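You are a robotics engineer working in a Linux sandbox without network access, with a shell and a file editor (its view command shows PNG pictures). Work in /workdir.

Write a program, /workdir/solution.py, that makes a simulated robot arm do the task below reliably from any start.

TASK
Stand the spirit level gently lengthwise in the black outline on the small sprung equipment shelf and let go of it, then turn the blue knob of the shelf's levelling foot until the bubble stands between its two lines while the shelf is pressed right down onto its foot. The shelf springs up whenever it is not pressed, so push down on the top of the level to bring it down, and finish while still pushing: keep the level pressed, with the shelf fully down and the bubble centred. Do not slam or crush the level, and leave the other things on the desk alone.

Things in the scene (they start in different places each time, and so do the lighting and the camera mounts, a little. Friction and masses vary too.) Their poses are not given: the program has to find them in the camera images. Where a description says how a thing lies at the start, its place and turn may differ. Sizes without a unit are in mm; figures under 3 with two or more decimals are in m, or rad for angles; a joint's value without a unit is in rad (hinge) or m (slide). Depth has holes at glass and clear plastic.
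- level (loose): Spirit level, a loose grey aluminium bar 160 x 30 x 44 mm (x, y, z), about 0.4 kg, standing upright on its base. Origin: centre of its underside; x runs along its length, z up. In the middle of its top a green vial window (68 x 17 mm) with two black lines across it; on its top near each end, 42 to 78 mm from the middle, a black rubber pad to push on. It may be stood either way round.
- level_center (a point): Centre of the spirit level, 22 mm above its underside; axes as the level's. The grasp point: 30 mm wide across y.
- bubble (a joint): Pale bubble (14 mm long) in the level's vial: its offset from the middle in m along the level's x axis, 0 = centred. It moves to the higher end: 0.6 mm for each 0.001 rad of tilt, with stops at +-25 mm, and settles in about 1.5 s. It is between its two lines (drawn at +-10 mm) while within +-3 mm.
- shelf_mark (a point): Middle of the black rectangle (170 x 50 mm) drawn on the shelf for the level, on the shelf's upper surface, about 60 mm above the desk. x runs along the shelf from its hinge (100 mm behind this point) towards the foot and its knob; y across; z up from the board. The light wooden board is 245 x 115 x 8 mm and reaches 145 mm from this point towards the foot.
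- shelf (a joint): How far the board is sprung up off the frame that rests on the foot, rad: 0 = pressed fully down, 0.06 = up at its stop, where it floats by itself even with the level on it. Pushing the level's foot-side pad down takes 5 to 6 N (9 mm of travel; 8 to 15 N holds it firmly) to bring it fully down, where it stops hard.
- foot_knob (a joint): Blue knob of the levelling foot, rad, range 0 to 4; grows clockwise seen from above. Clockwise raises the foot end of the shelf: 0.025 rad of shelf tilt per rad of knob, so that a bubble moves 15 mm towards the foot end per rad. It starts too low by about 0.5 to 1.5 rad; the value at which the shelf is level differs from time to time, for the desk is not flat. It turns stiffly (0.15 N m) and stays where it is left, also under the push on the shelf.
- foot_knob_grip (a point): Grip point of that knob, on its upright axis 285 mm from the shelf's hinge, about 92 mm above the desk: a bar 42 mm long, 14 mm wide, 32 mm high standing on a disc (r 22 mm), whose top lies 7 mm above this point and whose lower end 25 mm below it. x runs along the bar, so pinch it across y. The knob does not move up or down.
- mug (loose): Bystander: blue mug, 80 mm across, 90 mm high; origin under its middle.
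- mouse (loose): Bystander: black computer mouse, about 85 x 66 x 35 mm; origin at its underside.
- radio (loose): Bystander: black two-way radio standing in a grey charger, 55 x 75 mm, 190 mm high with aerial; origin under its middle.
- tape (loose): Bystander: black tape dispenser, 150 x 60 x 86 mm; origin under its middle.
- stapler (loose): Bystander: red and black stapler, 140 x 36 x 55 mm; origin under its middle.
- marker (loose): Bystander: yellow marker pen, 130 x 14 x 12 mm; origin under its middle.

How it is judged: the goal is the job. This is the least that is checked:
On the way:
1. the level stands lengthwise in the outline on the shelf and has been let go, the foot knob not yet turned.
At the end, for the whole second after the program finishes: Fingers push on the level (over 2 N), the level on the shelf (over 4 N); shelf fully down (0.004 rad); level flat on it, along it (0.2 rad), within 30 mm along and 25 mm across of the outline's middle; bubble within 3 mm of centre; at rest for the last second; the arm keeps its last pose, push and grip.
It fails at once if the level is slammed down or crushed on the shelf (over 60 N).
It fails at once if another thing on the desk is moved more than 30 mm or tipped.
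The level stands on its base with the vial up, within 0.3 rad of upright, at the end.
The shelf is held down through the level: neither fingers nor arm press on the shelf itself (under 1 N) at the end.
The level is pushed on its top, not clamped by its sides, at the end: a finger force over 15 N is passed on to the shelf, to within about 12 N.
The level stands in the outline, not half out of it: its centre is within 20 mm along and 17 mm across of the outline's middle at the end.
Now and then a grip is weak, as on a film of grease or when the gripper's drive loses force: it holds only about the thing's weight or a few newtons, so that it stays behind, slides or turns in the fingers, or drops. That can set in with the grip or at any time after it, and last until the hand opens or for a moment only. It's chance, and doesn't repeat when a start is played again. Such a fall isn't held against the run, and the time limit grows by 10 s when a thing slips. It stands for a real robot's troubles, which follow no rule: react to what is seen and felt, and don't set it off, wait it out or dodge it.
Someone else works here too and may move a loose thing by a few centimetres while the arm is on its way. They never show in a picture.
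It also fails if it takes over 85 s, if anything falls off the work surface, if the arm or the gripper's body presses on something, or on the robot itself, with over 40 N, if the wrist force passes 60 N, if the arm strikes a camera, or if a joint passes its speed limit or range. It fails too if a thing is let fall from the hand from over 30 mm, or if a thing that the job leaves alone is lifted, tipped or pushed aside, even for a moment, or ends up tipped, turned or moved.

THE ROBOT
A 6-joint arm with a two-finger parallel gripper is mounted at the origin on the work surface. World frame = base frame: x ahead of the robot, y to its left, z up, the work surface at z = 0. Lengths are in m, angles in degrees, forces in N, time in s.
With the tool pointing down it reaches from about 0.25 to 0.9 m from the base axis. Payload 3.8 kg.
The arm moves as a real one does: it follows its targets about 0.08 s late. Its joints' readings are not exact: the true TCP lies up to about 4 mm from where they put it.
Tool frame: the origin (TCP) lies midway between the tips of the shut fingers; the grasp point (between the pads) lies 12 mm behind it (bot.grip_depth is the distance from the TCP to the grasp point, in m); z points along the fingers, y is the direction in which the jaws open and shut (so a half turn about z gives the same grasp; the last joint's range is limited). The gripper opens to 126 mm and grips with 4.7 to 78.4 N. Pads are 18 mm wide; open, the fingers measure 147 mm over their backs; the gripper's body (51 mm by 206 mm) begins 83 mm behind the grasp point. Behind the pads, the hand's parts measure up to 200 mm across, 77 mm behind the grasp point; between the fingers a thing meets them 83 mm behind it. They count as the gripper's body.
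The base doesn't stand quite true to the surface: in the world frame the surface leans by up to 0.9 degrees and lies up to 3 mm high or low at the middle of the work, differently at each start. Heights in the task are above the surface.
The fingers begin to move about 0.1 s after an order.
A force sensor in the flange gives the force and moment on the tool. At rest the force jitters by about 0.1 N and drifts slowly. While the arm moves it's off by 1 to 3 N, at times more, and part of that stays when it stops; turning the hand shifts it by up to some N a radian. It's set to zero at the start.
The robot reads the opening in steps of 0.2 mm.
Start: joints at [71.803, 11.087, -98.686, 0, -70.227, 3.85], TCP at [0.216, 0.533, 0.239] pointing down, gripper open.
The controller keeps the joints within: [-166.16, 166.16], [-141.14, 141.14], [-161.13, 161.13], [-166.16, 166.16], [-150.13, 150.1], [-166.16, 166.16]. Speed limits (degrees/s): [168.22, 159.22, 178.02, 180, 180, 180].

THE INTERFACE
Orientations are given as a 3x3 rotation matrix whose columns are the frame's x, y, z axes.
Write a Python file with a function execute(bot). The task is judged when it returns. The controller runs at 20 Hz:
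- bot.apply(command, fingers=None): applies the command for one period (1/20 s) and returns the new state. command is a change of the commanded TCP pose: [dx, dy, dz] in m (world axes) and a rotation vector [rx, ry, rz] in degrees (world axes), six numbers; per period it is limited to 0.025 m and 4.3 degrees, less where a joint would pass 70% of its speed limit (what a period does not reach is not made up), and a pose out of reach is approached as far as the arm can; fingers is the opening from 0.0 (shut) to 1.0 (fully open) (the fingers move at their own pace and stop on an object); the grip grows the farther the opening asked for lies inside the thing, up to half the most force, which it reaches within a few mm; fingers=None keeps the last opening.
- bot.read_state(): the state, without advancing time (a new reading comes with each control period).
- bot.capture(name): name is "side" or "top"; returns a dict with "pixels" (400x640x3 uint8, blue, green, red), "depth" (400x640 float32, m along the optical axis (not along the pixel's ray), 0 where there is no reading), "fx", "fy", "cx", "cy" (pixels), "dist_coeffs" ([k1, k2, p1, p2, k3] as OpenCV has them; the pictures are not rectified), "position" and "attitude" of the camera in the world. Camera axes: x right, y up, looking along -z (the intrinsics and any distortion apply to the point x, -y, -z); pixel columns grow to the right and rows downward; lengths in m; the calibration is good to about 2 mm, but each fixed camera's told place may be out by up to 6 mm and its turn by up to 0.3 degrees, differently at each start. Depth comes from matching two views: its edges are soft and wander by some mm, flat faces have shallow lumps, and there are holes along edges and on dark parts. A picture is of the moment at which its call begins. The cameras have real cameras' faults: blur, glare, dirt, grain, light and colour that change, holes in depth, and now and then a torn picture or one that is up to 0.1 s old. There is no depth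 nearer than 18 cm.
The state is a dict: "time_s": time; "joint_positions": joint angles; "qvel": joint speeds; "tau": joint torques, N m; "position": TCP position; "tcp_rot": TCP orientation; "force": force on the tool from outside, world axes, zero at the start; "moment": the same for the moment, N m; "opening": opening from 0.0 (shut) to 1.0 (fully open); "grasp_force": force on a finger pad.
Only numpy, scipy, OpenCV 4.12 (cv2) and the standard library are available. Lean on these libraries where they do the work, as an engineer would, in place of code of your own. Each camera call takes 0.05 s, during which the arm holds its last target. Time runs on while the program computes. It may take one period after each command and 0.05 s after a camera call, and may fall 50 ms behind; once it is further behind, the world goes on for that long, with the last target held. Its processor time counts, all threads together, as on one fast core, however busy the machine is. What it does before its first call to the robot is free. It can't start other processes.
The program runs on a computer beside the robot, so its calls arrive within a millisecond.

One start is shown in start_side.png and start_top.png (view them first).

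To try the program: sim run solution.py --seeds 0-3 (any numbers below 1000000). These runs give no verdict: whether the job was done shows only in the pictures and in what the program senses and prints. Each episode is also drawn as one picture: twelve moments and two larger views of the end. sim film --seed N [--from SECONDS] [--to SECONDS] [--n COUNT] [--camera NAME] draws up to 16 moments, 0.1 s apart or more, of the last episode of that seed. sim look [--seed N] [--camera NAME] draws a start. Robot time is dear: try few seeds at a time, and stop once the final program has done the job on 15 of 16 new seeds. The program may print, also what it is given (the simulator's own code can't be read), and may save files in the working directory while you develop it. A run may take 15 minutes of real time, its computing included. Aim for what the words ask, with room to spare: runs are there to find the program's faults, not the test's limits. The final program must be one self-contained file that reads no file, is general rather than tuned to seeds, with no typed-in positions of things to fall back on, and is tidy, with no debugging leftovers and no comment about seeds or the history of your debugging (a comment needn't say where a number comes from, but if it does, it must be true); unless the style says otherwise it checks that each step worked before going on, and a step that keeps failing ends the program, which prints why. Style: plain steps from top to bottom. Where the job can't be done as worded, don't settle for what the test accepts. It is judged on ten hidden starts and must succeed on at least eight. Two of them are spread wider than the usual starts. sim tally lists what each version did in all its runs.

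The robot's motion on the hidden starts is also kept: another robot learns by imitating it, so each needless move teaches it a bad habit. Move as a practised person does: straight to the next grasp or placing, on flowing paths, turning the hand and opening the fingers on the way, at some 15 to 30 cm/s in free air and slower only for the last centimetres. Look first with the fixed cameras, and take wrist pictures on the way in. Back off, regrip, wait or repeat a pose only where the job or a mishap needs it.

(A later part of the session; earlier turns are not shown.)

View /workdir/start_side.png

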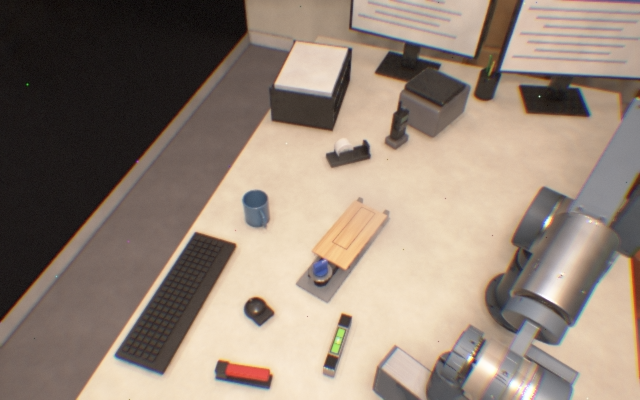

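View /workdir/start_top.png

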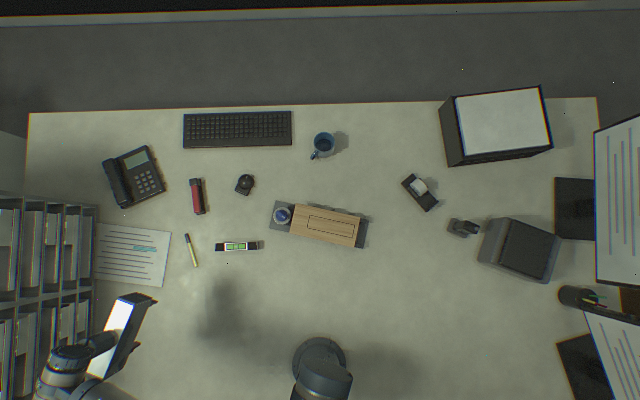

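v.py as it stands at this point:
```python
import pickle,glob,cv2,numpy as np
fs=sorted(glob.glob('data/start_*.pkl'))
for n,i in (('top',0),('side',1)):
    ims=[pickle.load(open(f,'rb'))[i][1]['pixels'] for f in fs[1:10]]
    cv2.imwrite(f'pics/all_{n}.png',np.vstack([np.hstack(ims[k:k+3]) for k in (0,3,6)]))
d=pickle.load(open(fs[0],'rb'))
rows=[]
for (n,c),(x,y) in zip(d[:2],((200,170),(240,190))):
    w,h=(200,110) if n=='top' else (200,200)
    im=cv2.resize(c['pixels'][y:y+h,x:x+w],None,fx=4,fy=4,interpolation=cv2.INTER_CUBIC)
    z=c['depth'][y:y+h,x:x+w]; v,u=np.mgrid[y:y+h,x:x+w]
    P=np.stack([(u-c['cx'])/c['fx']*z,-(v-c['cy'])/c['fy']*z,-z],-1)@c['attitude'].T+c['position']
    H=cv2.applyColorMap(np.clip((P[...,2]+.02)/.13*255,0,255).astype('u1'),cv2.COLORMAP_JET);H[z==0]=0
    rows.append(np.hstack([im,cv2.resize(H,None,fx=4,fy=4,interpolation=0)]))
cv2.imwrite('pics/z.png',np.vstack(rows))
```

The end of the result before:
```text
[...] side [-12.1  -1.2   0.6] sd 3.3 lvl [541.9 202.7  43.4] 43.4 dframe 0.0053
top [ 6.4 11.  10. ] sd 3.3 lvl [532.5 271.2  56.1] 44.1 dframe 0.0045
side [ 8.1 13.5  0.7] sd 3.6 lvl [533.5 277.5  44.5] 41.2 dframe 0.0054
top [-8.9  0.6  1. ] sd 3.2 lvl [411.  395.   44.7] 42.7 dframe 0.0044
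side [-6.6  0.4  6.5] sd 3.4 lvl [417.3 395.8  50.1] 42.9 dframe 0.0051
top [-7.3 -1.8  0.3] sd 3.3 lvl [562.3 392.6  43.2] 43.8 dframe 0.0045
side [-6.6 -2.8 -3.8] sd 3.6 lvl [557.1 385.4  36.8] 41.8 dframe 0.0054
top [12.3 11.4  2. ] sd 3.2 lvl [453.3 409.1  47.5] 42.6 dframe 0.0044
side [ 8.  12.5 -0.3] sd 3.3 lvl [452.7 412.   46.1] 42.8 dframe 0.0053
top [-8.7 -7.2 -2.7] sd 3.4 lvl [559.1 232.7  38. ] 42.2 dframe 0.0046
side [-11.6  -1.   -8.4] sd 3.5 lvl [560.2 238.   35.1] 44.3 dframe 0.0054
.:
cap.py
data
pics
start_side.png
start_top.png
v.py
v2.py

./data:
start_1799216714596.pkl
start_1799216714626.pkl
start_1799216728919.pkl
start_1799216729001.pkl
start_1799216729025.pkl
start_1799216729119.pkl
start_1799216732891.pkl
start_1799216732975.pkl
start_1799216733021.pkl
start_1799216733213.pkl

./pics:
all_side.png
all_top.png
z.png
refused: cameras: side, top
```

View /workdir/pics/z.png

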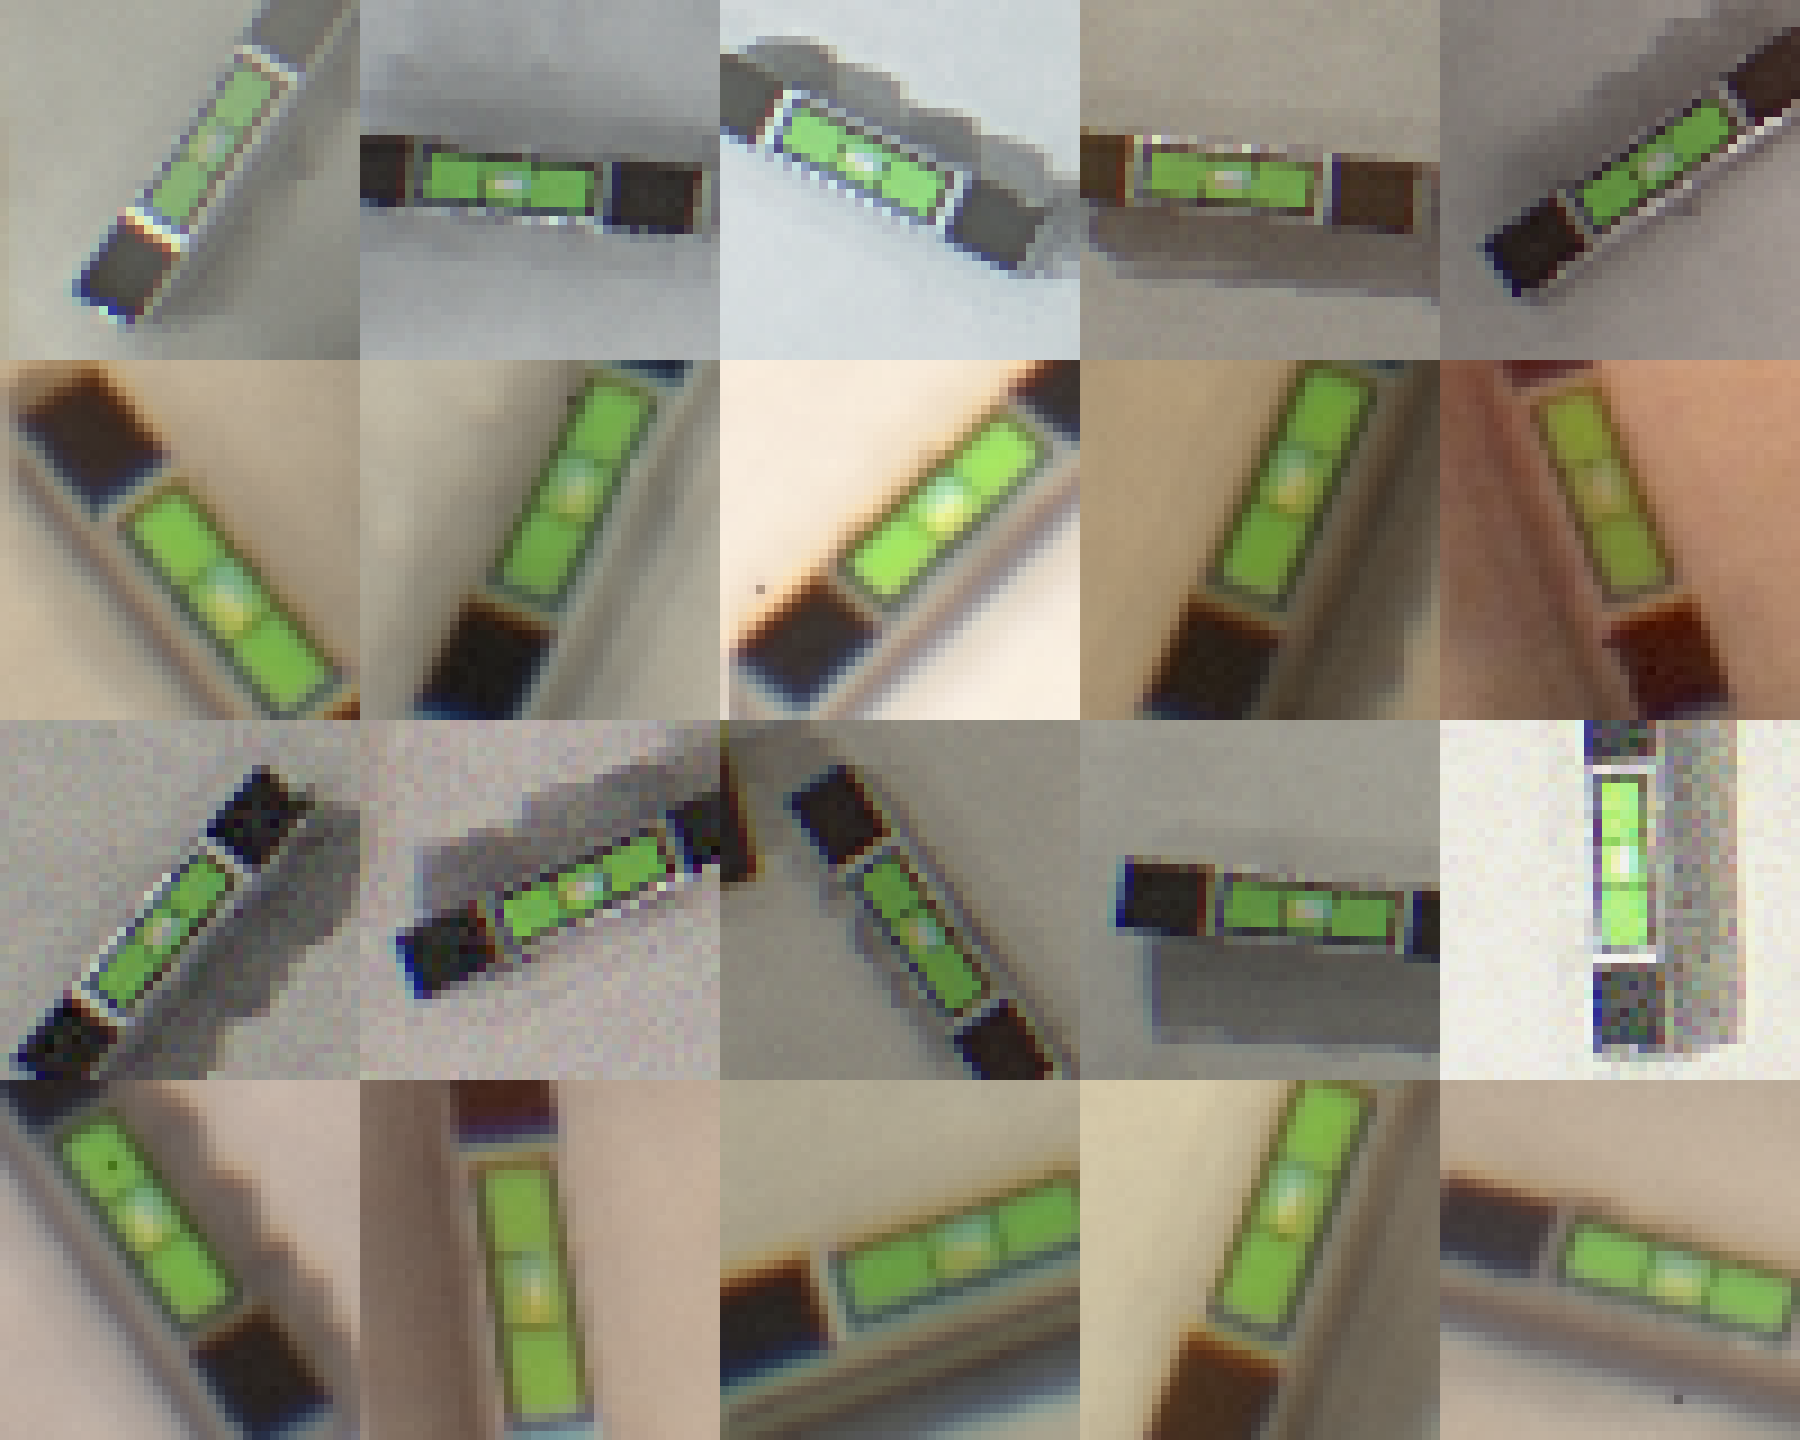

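```bash
cd /workdir; cat > p_vision.py <<'E'
"""Stand a spirit level on a sprung shelf, level the shelf with its knob, and hold it pressed down.

All poses are in the desk frame: the robot's base frame, tipped so that the desk top is z = 0.
Lengths are in m and angles in rad, except where a name or comment says mm.
"""
from collections import namedtuple

import cv2
import numpy as np
from scipy.optimize import least_squares
from scipy.spatial.transform import Rotation
from scipy.special import ndtr

cv2.setNumThreads(1)

UP = np.array([0.0, 0.0, 1.0])
WORK_MIDDLE = np.array([0.5, 0.1, 0.0])  # middle of the part of the desk that is searched
WORK_HALF = (0.42, 0.62)

LEVEL_HEIGHT = 0.044
LEVEL_WIDTH = 0.030
PAD_OFFSET = 0.060       # middle of the level to the middle of a rubber pad
KNOB_OFFSET = 0.185      # middle of the outline to the knob's axis
KNOB_TOP = 0.099
BOARD_HEIGHT = 0.066     # middle of the sprung-up board

Pose = namedtuple("Pose", "p R")


class StepFailed(Exception):
    pass


# ---------------------------------------------------------------- geometry

def turn(axis, angle):
    return Rotation.from_rotvec(np.asarray(axis, float) * angle).as_matrix()


def yaw_of(R):
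    return np.arctan2(R[1, 0], R[0, 0])


def wrap(angle, period=2 * np.pi):
    return (angle + period / 2) % period - period / 2


def moved(pose, x=0.0, y=0.0, z=0.0, yaw=0.0):
    """The pose shifted along its own axes and turned about its own z."""
    return Pose(pose.p + pose.R @ [x, y, z], pose.R @ turn(UP, yaw))


def flat_pose(point, height, yaw=0.0):
    return Pose(np.array([point[0], point[1], height]), turn(UP, yaw))


def fit_plane(points, pose):
    """The pose, lifted and tipped onto the plane through most of the points."""
    local = (points - pose.p) @ pose.R
    terms = np.c_[local[:, :2], np.ones(len(local))]
    keep = np.ones(len(local), bool)
    for _ in range(4):
        slope_x, slope_y, lift = plane = np.linalg.lstsq(terms[keep], local[keep, 2], rcond=None)[0]
        error = local[:, 2] - terms @ plane
        keep = np.abs(error) < 2.5 * error[keep].std()
    return Pose(moved(pose, z=lift).p, pose.R @ turn([slope_y, -slope_x, 0], 1))


def mean_pose(poses, weights=None):
    turns = Rotation.from_matrix([pose.R for pose in poses])
    return Pose(np.average([pose.p for pose in poses], 0, weights), turns.mean(weights).as_matrix())


def grid(half_x, half_y, step):
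    nx, ny = round(half_x / step), round(half_y / step)
    return np.meshgrid(np.arange(-nx, nx + 1) * step, np.arange(-ny, ny + 1) * step)


def box(x, y, half_x, half_y):
    return (np.abs(x) <= half_x) & (np.abs(y) <= half_y)


# ---------------------------------------------------------------- cameras

class Camera:
    """A fixed camera with its latest picture."""

    def __init__(self, bot, name):
        self.bot, self.name = bot, name
        shot = self.shoot()
        self.pose = Pose(np.array(shot["position"]), np.array(shot["attitude"]))
        self.K = np.array([[shot["fx"], 0, shot["cx"]], [0, shot["fy"], shot["cy"]], [0, 0, 1]])
        self.dist = np.array(shot["dist_coeffs"], float)
        rows, cols = self.depth.shape
        self.to_pixel = np.stack(np.meshgrid(np.arange(cols), np.arange(rows)), -1)
        coarse = np.stack(np.meshgrid(np.arange(1.5, cols, 4), np.arange(1.5, rows, 4)), -1)
        rays = cv2.undistortPoints(coarse.reshape(-1, 1, 2), self.K, self.dist).reshape(coarse.shape)
        rays = cv2.resize(rays, (cols, rows))
        self.rays = np.dstack([rays[..., 0], -rays[..., 1], -np.ones((rows, cols))])

    def shoot(self):
        shot = self.bot.capture(self.name)
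        self.colour = shot["pixels"].astype(np.float32)
        self.depth = np.where(shot["depth"] > 0, shot["depth"], np.nan).astype(np.float32)
        return shot

    def project(self, points):
        local = (points - self.pose.p) @ self.pose.R
        x, y = -local[..., 0] / local[..., 2], local[..., 1] / local[..., 2]
        k1, k2, p1, p2, k3 = self.dist
        r2 = x * x + y * y
        radial = 1 + r2 * (k1 + r2 * (k2 + r2 * k3))
        u = x * radial + 2 * p1 * x * y + p2 * (r2 + 2 * x * x)
        v = y * radial + 2 * p2 * x * y + p1 * (r2 + 2 * y * y)
        return ((u * self.K[0, 0] + self.K[0, 2]).astype(np.float32),
                (v * self.K[1, 1] + self.K[1, 2]).astype(np.float32))

    def plan_view(self, pose, half_x, half_y, step):
        """Colour, and height over the pose's xy plane, of what is seen at each cell of that plane."""
        x, y = grid(half_x, half_y, step)
        cells = pose.p + np.dstack([x, y]) @ pose.R[:, :2].T
        u, v = self.project(cells)
        colour = cv2.remap(self.colour, u, v, cv2.INTER_LINEAR)
        depth = cv2.remap(self.depth, u, v, cv2.INTER_NEAREST, borderValue=np.nan)
        cell_depth = (self.pose.p - cells) @ self.pose.R[:, 2]
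        return colour, (1 - depth / cell_depth) * ((self.pose.p - pose.p) @ pose.R[:, 2])

    def patch(self, pose, half_x, half_y):
        """Pixels that look at a rectangle of the pose's xy plane: where they meet it, colour, depth point."""
        corners = [moved(pose, a * half_x, b * half_y).p for a in (-1, 1) for b in (-1, 1)]
        u, v = self.project(np.array(corners))
        window = np.s_[max(int(v.min()), 0):max(int(v.max()) + 2, 0),
                       max(int(u.min()), 0):max(int(u.max()) + 2, 0)]
        rays = self.rays[window].reshape(-1, 3) @ self.pose.R.T
        eye, local_rays = (self.pose.p - pose.p) @ pose.R, rays @ pose.R
        hits = eye[:2] - local_rays[:, :2] * (eye[2] / local_rays[:, 2:])
        inside = box(*hits.T, half_x, half_y)
        points = self.pose.p + rays * self.depth[window].reshape(-1, 1)
        return hits[inside], self.colour[window].reshape(-1, 3)[inside], points[inside]

    def surface(self, pose, half_x, half_y, band):
        """The pose, laid on the surface that is seen within `band` of its xy plane."""
        points = self.patch(pose, half_x, half_y)[2]
        points = points[np.abs((points - pose.p) @ pose.R[:, 2]) < band]
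        if len(points) < 200:
            raise StepFailed(f"the {self.name} camera has too little depth of the desk or the shelf")
        return fit_plane(points[::1 + len(points) // 5000], pose)


def best_match(layers, templates, pose, step, yaws):
    """Slide and turn the templates over plan-view layers; return the best pose and its score."""
    best = (-np.inf,)
    size = templates[0].shape[0]
    for yaw in yaws:
        spin = cv2.getRotationMatrix2D(((size - 1) / 2,) * 2, -np.degrees(yaw), 1)
        scores = sum(cv2.matchTemplate(np.float32(layer), cv2.warpAffine(np.float32(template), spin, (size, size)),
                                       cv2.TM_CCORR) for layer, template in zip(layers, templates))
        _, score, _, cell = cv2.minMaxLoc(scores)
        if score > best[0]:
            best = score, (cell - (np.array(scores.shape[::-1]) - 1) / 2) * step, yaw
    score, shift, yaw = best
    return moved(pose, *shift, yaw=yaw), score


def solid(height, band):
    """+1 where something lies in the plane, -1 where the view passes through it, 0 where it is hidden."""
    return (np.abs(height) < band).astype(np.float32) - (height <= -band)


def shape_template(inside, around):
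    """Scores 1 on a solid shape with free space around it."""
    around = around & ~inside
    return 0.6 * inside / inside.sum() - 0.4 * around / around.sum()


def soft_bar(x, half, blur):
    return ndtr((half - x) / blur) - ndtr((-half - x) / blur)


def to_local(hits, x, y, yaw):
    c, s = np.cos(yaw), np.sin(yaw)
    dx, dy = hits[..., 0] - x, hits[..., 1] - y
    return c * dx + s * dy, c * dy - s * dx


def unexplained(shapes, values):
    """What is left of the values after the best mix of the shapes, and that mix."""
    shapes = np.stack(shapes, -1)
    across = shapes.swapaxes(-1, -2)
    mix = np.linalg.solve(across @ shapes + 1e-3 * np.eye(shapes.shape[-1]), across @ values[..., None])
    return values - (shapes @ mix)[..., 0], mix[..., 0]


# ---------------------------------------------------------------- finding things

def find_shelf(camera):
    """Rough pose of the outline, from the shape of the board and the foot beside it."""
    step = 0.007
    plane = flat_pose(WORK_MIDDLE, BOARD_HEIGHT + 0.005)
    height = camera.plan_view(plane, WORK_HALF[0] + 0.1, WORK_HALF[1] + 0.1, step)[1]
    x, y = grid(0.2, 0.2, step)
    inside = box(x + 0.035, y, 0.1225, 0.0575) | (np.hypot(x - 0.1275, y) < 0.03)
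    template = shape_template(inside, box(x, y, 0.18, 0.08))
    pose, score = best_match([solid(height, 0.028)], [template], plane, step, np.radians(np.arange(0, 360, 6)))
    if score < 0.6:
        raise StepFailed("the shelf is not to be seen")
    return moved(pose, KNOB_OFFSET * -1 + 0.1275, z=-0.005)


def fit_outline(camera, guess):
    """Exact pose of the black outline on the board."""
    step = 0.002
    board = camera.surface(moved(guess, 0.02), 0.1, 0.04, 0.025)
    board = moved(board, -0.02)
    grey = camera.plan_view(board, 0.125, 0.125, step)[0][..., 1]
    lines = cv2.morphologyEx(grey, cv2.MORPH_BLACKHAT, np.ones((7, 7))) / (cv2.blur(grey, (9, 9)) + 10)
    x, y = grid(0.1, 0.1, step)
    template = box(x, y, 0.087, 0.027) & ~box(x, y, 0.083, 0.023)
    template = template / template.sum() * np.where(np.abs(x) > 0.08, 2, 1)
    board, _ = best_match([np.minimum(lines, 0.3)], [template], board, step, np.radians(np.arange(-7, 7.1, 1)))

    hits, colour, _ = camera.patch(board, 0.094, 0.034)
    rim = ~box(*hits.T, 0.076, 0.016)
    hits_mm, grey = hits[rim] * 1000, colour[rim, 1]

    def fit(q):
        x, y = to_local(hits_mm, q[0], q[1], q[2] / 100)
        outline = (soft_bar(x, 86, 2) * soft_bar(y, 26, 2) - soft_bar(x, 84, 2) * soft_bar(y, 24, 2))
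        return unexplained([outline, np.ones_like(x), x / 85, y / 25, (x / 85) ** 2], grey)

    q = least_squares(lambda q: fit(q)[0], np.zeros(3), method="lm", ftol=1e-4).x
    mix = fit(q)[1]
    if mix[0] > -0.12 * mix[1]:
        raise StepFailed(f"the {camera.name} camera does not show the outline on the shelf")
    return moved(board, q[0] / 1000, q[1] / 1000, yaw=q[2] / 100)


def find_knob_yaw(cameras, centre):
    """Direction of the knob's bar, from the depth of its top."""
    step = 0.001
    plane = flat_pose(centre, KNOB_TOP)
    heights = [camera.plan_view(plane, 0.036, 0.036, step)[1] for camera in cameras]
    layer = np.mean([np.nan_to_num(np.clip(1 + height / 0.012, -1, 1) * (height < 0.02)) for height in heights], 0)
    x, y = grid(0.03, 0.03, step)
    template = shape_template(box(x, y, 0.021, 0.007), np.hypot(x, y) < 0.027)
    pose, score = best_match([layer], [template], plane, step, np.radians(np.arange(0, 180, 2)))
    return yaw_of(pose.R), score, pose


def search_level(cameras, plane, half_x, half_y):
    """Rough pose of the level's top within a part of a plane, from its shape and its green vial."""
    step = 0.004
    shape, green = [], []
    for camera in cameras:
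        colour, height = camera.plan_view(plane, half_x + 0.096, half_y + 0.096, step)
        tint = (colour[..., 1] - 0.6 * colour[..., 0] - 0.4 * colour[..., 2]) / (colour[..., 1] + 10)
        tint -= np.median(tint[colour[..., 1] > 0]) if colour.any() else 0
        shape.append(solid(height, 0.014))
        green.append(np.clip(tint / 0.15, 0, 1) * (np.abs(height) < 0.014))
    x, y = grid(0.096, 0.096, step)
    vial = box(x, y, 0.034, 0.0085)
    templates = [shape_template(box(x, y, 0.08, 0.015), box(x, y, 0.093, 0.029)), vial / vial.sum()]
    return best_match([np.mean(shape, 0), np.mean(green, 0)], templates, plane, step, np.radians(np.arange(0, 180, 5)))


DIM = dict(pad_w=13., fx=37., fy=11.5, gx=34., gy=8.5, lw=0.8, bx=6., by=4., raise_=0., padup=0., mult=0.)
Sighting = namedtuple("Sighting", "pose bubble vial_seen misfit q")


def fit_level(camera, guess):
    """Fit a blurred drawing of the level's top to the picture. Returns a Sighting, or None if it does not fit."""
    D = DIM
    for _ in range(2):
        hits, colour, points = camera.patch(guess, 0.077, 0.0125)
        above = (points - guess.p) @ guess.R[:, 2]
        hidden = hits[above > 0.012]
        clear = np.ones(len(hits), bool)
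        if len(hidden):
            clear = np.linalg.norm(hits[:, None] - hidden, axis=2).min(1) > 0.006
        in_vial = np.abs(hits[:, 0]) < 0.04
        if (clear & in_vial).sum() < 30:
            return None
        vial_seen = clear[in_vial].mean()
        hits_mm, values = hits[clear] * 1000, colour[clear].T
        eye = (camera.pose.p - guess.p) @ guess.R
        slant = eye[:2] / eye[2]

        def fit(q):
            shift_x, shift_y, yaw, bubble, fringe_x, fringe_y, blur = q
            fringe = np.array([[-1.0], [0.0], [1.0]])  # the lens shifts blue and red opposite ways
            x, y = to_local(hits_mm, shift_x + fringe * fringe_x, shift_y + fringe * fringe_y, yaw / 100)
            blur = np.hypot(blur, 1.0)
            vial_y = soft_bar(y, D['gy'], blur)
            vial = soft_bar(x, D['gx'], blur) * vial_y
            px, py = x + D['padup'] * slant[0], y + D['padup'] * slant[1]
            pad_y = soft_bar(py, D['pad_w'], blur)
            bx, by = x + D['raise_'] * slant[0], y + D['raise_'] * slant[1]
            shapes = [vial, soft_bar(bx - bubble, D['bx'], blur) * soft_bar(by, D['by'], blur),
                      soft_bar(np.abs(x) - 10, D['lw'], blur) * vial_y,
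                      soft_bar(x, D['fx'], blur) * soft_bar(y, D['fy'], blur),
                      soft_bar(px - 60, 18, blur) * pad_y, soft_bar(px + 60, 18, blur) * pad_y,
                      np.ones_like(x), x / 80, y / 15 * (1 - vial_y)]
            return unexplained(shapes, values)

        q = np.array([0, 0, 0, 0, 0, 0, 2.5])
        def scan(q):
            trials = [np.r_[q[:3], bubble, q[4:]] for bubble in range(-24, 25, 4)]
            return min(trials, key=lambda q: (lambda r, m: np.sum(r ** 2) * (1 if m[:, 1].sum() > 0 else 9))(*fit(q)))
        q = scan(q)
        q = least_squares(lambda q: np.r_[fit(q)[0].ravel(), 3 * q[4:6], 0.05 * q[3]], q, method="lm", ftol=1e-3, x_scale=1.0, max_nfev=100).x
        guess = moved(guess, q[0] / 1000, q[1] / 1000, yaw=q[2] / 100)
        if np.abs(q[:3]).max() < 1.5:
            break
    rest, mix = fit(q)
    misfit = rest.std() / values.std(1).mean()
    return Sighting(guess, q[3] / 1000, vial_seen, misfit, (q, mix, np.nanmedian(above[clear])))


def survey(bot):
    cameras = [Camera(bot, "top"), Camera(bot, "side")]
    desks = [camera.surface(Pose(WORK_MIDDLE, np.eye(3)), 0.22, 0.35, 0.025) for camera in cameras]
    for camera, desk in zip(cameras, desks):
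        camera.pose = Pose(WORK_MIDDLE + (camera.pose.p - desk.p) @ desk.R, desk.R.T @ camera.pose.R)
    rough = find_shelf(cameras[0])
    marks = [fit_outline(camera, rough) for camera in cameras]
    mark = mean_pose(marks)
    for camera, own in zip(cameras, marks):
        spin = turn(UP, wrap(yaw_of(mark.R) - yaw_of(own.R)) * 0)
        camera.pose = Pose(mark.p + spin @ (camera.pose.p - own.p), spin @ camera.pose.R)
    return cameras, mean_pose(desks), mark, marks, rough
E
cat > t1.py <<'E'
import pickle,glob,time
from p_vision import *
np.set_printoptions(precision=1,suppress=True,linewidth=170)
class B:
    def __init__(s,f): s.d=pickle.load(open(f,'rb')); s.i={'top':0,'side':1}
    def capture(s,n): c=s.d[s.i[n]%len(s.d)][1]; s.i[n]+=2; return c
if __name__=='__main__':
  tiles=[];avg={'top':[],'side':[]}
  for f in sorted(glob.glob('data/start_*.pkl')):
    b=B(f);t=time.process_time();cams,desk,mark,marks,rough=survey(b);t1=time.process_time()
    print('rough',rough.p*1e3,round(np.degrees(yaw_of(rough.R))),*[(m.p*1e3,np.degrees([yaw_of(m.R),m.R[2,0],m.R[2,1]])) for m in marks])
    kc=moved(mark,KNOB_OFFSET).p
    ks=[find_knob_yaw(c,kc) for c in ([cams[0]],[cams[1]],cams)]
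    print('  knob',[(round(np.degrees(k[0])),round(k[1],2),(k[2].p-kc)@mark.R*1e3) for k in ks]);t2=time.process_time()
    g,sc=search_level(cams[:1],flat_pose(WORK_MIDDLE,.044),*WORK_HALF);t3=time.process_time()
    print('  level',g.p*1e3,round(np.degrees(yaw_of(g.R))),round(sc,2))
    row=[]
    for c in cams:
        g2,_=search_level([c],g,.02,.02)
        t4=time.process_time();s=fit_level(c,g2);t5=time.process_time()
        if s:
            print('   ',c.name,s.pose.p*1e3,np.degrees([yaw_of(s.pose.R)]),'b %.1f seen %.2f mis %.2f h %.1f'%(s.bubble*1e3,s.vial_seen,s.misfit,s.q[2]*1e3),s.q[0],s.q[1][:,:2].T.ravel(),'%.3f'%(t5-t4))
            avg[c.name].append(c.plan_view(s.pose,.09,.025,.00025)[0])
        im=c.plan_view(moved(mark,.06),.19,.07,.001)[0].astype('u1').copy()
        cv2.rectangle(im,(130-85,45),(130+85,95),(0,0,255));row.append(im)
        im=c.plan_view(flat_pose(kc,.099,ks[2][0]),.035,.035,.0005)[0].astype('u1').copy();cv2.rectangle(im,(28,56),(112,84),(0,0,255));row.append(im)
    tiles.append(np.hstack(row))
    print('  t',t1-t,(t2-t1)/3,t3-t2)
  A=np.vstack([np.mean(v,0) for v in avg.values()]).astype('u1');T=np.vstack(tiles)
  cv2.imwrite('pics/z.png',np.hstack([T,np.pad(A,((0,len(T)-len(A)),(0,0),(0,0)))]))
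E
python3 t1.py
```

View /workdir/pics/z.png

```text
rough [544.  -40.2  66. ] 78 (array([544.3, -37.7,  65.1]), array([76.2,  1.9,  0. ])) (array([536. , -38.2,  62.8]), array([76.4,  3. , -3.2]))
  knob [(54, 0.41, array([ 3.1, -0.3, 27. ])), (46, 0.55, array([ 6.5,  2.6, 27. ])), (50, 0.43, array([ 4.8,  1.2, 27. ]))]
  level [460. 352.  44.] 150 1.54
    top [460.  355.9  44. ] [147.9] b -0.4 seen 1.00 mis 0.38 h -1.7 [ 0.1  0.2 -0.9 -0.4  1.  -0.3  0.6] [11.3 86.  30.7 36.9 -4.4 28.2] 0.044
    side [459.2 355.9  44. ] [-33.3] b -0.0 seen 1.00 mis 0.21 h 0.6 [ 0.  -0.1  0.8 -0.  -1.3  0.5  1.5] [ 31.8 124.1  70.5  61.9   3.9  52.6] 0.057
  t 0.07420587000000001 0.03382388666666666 0.06888651999999995
rough [638.  -54.2  66. ] 102 (array([640. , -54.1,  62.6]), array([102.9,   1.9,  -2. ])) (array([647.3, -71.5,  61.3]), array([102.9,   2.8,  -0.3]))
  knob [(70, 0.48, array([ 1.1,  3.5, 29.4])), (78, 0.54, array([ 8.4,  3.9, 29.2])), (78, 0.45, array([ 5.2,  3.6, 29.3]))]
  level [532. 300.  44.] 85 1.64
    top [532.1 302.8  44. ] [83.5] b -0.3 seen 1.00 mis 0.27 h -3.3 [ 0.  -0.  -0.4 -0.3  1.2  0.1  0.7] [ 18.2 121.9  51.9  85.3   1.5  51.8] 0.036
    side [531.5 308.1  44. ] [82.9] b -0.3 seen 1.00 mis 0.19 h -0.0 [ 0.  -0.2 -0.3 -0.3  1.5  0.2  1.6] [ 34.  108.6  65.2  53.7   5.9  44.4] 0.053
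  t 0.06955372999999998 0.03315197333333334 0.06664180999999991
rough [655.  -83.2  66. ] 84 (array([653.1, -78.3,  62.5]), array([83.8,  2.5,  1.5])) (array([655.4, -75.1,  60.8]), array([84.9,  4. ,  0.4]))
  knob [(56, 0.28, array([-0.8,  3.2, 26.9])), (78, 0.5, array([ 7.1,  5. , 26.4])), (74, 0.32, array([ 5.2,  3.8, 26.5]))]
  level [500. 216.  44.] 60 1.56
    top [498.3 215.8  44. ] [62.5] b 0.2 seen 1.00 mis 0.26 h -3.8 [0.1 0.1 1.4 0.2 0.4 0.3 0.7] [ 28.5 143.2  65.6  91.    0.8  57.3] 0.037
    side [495.7 216.7  44. ] [63.7] b -0.7 seen 1.00 mis 0.18 h -2.1 [ 0.1  0.  -0.1 -0.7  1.   0.7  1.9] [ 57.1 163.9 103.5  92.3   7.6  68.1] 0.047
  t 0.06148876000000003 0.032517410000000004 0.06322246999999992
rough [507.  -76.5  66. ] 90 (array([512. , -78.5,  63. ]), array([93. ,  2.3, -1.1])) (array([511.5, -78.2,  61.5]), array([92.5,  2.7, -1.8]))
  knob [(58, 0.38, array([ 2.3, -0.8, 28.5])), (66, 0.48, array([ 6.3,  0. , 28.3])), (62, 0.4, array([ 4.3, -0.9, 28.4]))]
  level [468. 320.  44.] 85 1.79
    top [467.8 323.1  44. ] [85.5] b -0.4 seen 1.00 mis 0.27 h -2.8 [ 0.   0.1  0.5 -0.4  0.8  0.1  0.5] [ 21.6 112.5  44.9  76.8   2.3  47.2] 0.041
    side [468.7 325.4  44. ] [85.4] b 0.1 seen 1.00 mis 0.21 h -0.5 [ 0.2 -0.   0.2  0.1  1.7  0.4  1.5] [ 33.9 109.1  67.   50.4   4.5  50.1] 0.050
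  t 0.0619634600000003 0.03346269666666668 0.060638179999999764
rough [ 551.  -187.2   66. ] 78 (array([ 555.7, -184.9,   63.8]), array([77.9,  2.1,  0.7])) (array([ 555.2, -190.3,   62.2]), array([78.3,  2.8, -1.2]))
  knob [(44, 0.52, array([ 0.4, -1.3, 28. ])), (44, 0.58, array([ 4.9,  6.8, 27.9])), (40, 0.39, array([ 2.8,  2.3, 27.9]))]
  level [544. 204.  44.] 125 1.7
    top [544.5 204.4  44. ] [125.9] b -0.2 seen 1.00 mis 0.23 h -3.5 [ 0.   0.  -0.1 -0.2  0.5 -0.1  0.5] [ 24.4 109.4  48.8  63.5  -5.   40.6] 0.035
    side [542.2 205.4  44. ] [126.1] b -1.3 seen 1.00 mis 0.22 h -0.7 [-0.   0.1  0.7 -1.3  0.9 -0.1  1.5] [31.7 91.  47.9 34.8 -3.4 27.1] 0.048
  t 0.06162968999999974 0.03275576666666676 0.06363363
rough [ 474.  -222.2   66. ] 78 (array([ 473.1, -225.5,   63.3]), array([77.9,  1.8,  0.2])) (array([ 475.7, -220. ,   64.9]), array([77.9,  1.4, -3.8]))
  knob [(62, 0.56, array([ 3.2, -2.5, 29.7])), (58, 0.49, array([ 6.3,  2.3, 29.7])), (62, 0.45, array([ 4.7, -0.1, 29.7]))]
  level [532. 276.  44.] 140 1.64
    top [532.9 276.   44. ] [141.4] b -0.1 seen 1.00 mis 0.30 h -0.1 [ 0.1 -0.   0.6 -0.1  0.7 -0.2  0.8] [  6.2 117.3  48.7  72.8  -0.1  56. ] 0.035
    side [531.9 278.1  44. ] [142.] b -0.5 seen 1.00 mis 0.19 h -3.5 [ 0.3  0.   0.1 -0.5  1.6 -0.7  1.8] [ 32.8 116.   69.   68.5   9.   56.7] 0.057
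  t 0.06177535000000001 0.03387840999999995 0.06502269000000016
rough [ 620.  -139.2   66. ] 84 (array([ 627.7, -142.9,   62. ]), array([86.7,  1.9, -1. ])) (array([ 629. , -136.3,   63.3]), array([86.3,  1.6,  0.1]))
  knob [(56, 0.49, array([ 2.8,  2.9, 30.7])), (46, 0.52, array([ 4. , -1.1, 30.6])), (52, 0.48, array([ 3.9,  0.9, 30.6]))]
  level [412. 396.  44.] 115 1.76
    top [413.3 394.1  44. ] [115.4] b 0.0 seen 1.00 mis 0.32 h -0.7 [-0.  -0.   0.3  0.   1.9 -0.1  0.8] [ 17.2 135.   54.8  83.4  -9.1  56.6] 0.036
    side [416.4 392.6  44. ] [115.1] b -0.0 seen 1.00 mis 0.26 h -1.4 [-0.4  0.  -0.7 -0.   2.7 -0.1  1.6] [18.7 98.1 55.  52.2 -1.2 38.5] 0.061
  t 0.06762274999999995 0.03378593333333324 0.06463041000000036
rough [513.  -69.2  66. ] 96 (array([518. , -66.3,  63.2]), array([98.3,  2.6,  0.4])) (array([515.7, -73.2,  63.6]), array([98.4,  0.7, -0.6]))
  knob [(80, 0.51, array([ 2.6, -2.3, 30.2])), (74, 0.55, array([ 7.2,  2. , 30.1])), (82, 0.46, array([ 4. ,  0.5, 30.2]))]
  level [560. 388.  44.] 35 1.69
    top [558.1 388.3  44. ] [37.1] b -0.6 seen 1.00 mis 0.24 h -0.3 [-0.   0.1  0.6 -0.6  0.8  0.8  0.7] [ 11.3 102.9  38.1  62.9  -0.4  44. ] 0.038
    side [557.9 391.2  44. ] [37.] b -1.1 seen 1.00 mis 0.23 h -1.9 [ 0.   0.   0.8 -1.1  0.8  0.6  1.6] [ 25.1 103.6  56.   38.   -0.1  36.2] 0.055
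  t 0.055517529999999926 0.03379596333333327 0.06410932999999996
rough [ 627.  -167.2   66. ] 84 (array([ 627.1, -169.4,   64.1]), array([82.1,  1.4,  0.7])) (array([ 626.8, -166.1,   64.3]), array([81.7,  0.9,  1.2]))
  knob [(54, 0.37, array([-0.7,  2.4, 31.1])), (52, 0.44, array([ 5.4,  2.2, 31. ])), (54, 0.37, array([ 4.6,  1.1, 31. ]))]
  level [452. 404.  44.] 85 1.69
    top [453.6 410.   44. ] [85.9] b -0.2 seen 1.00 mis 0.25 h -2.6 [-0.1 -0.1  0.5 -0.2  1.6  0.2  0.6] [ 13.2 108.2  38.8  76.2   6.7  57.2] 0.038
    side [453.1 412.1  44. ] [85.8] b -0.7 seen 1.00 mis 0.21 h -1.1 [ 0.1 -0.4  1.3 -0.7  1.8  0.4  1.6] [ 29.  113.8  57.3  68.    9.1  49.5] 0.032
  t 0.05896581000000012 0.03533137333333336 0.06825502999999955
rough [ 618.  -104.2   66. ] 96 (array([ 623.1, -107. ,   62.2]), array([97.9,  1.3,  1.1])) (array([ 617.9, -102.3,   61.3]), array([98.4,  1.5,  1.2]))
  knob [(88, 0.52, array([ 0.8,  0.7, 32.7])), (74, 0.43, array([ 6.9,  0.8, 32.5])), (86, 0.43, array([ 4.8,  0.1, 32.6]))]
  level [564. 236.  44.] 0 1.7
    top [564.9 235.   44. ] [1.1] b -0.5 seen 1.00 mis 0.30 h -2.7 [ 0.  -0.3 -0.  -0.5  0.   0.3 -0. ] [ 47.  173.   90.2 105.7  -6.   59.5] 0.042
    side [562.1 236.1  44. ] [2.5] b 0.5 seen 1.00 mis 0.18 h -0.7 [ 0.   0.   0.1  0.5 -0.2  0.7  1.6] [ 32.  104.1  55.8  48.9   7.6  45.4] 0.057
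  t 0.056468830000000025 0.03276957000000014 0.06663166999999959
```

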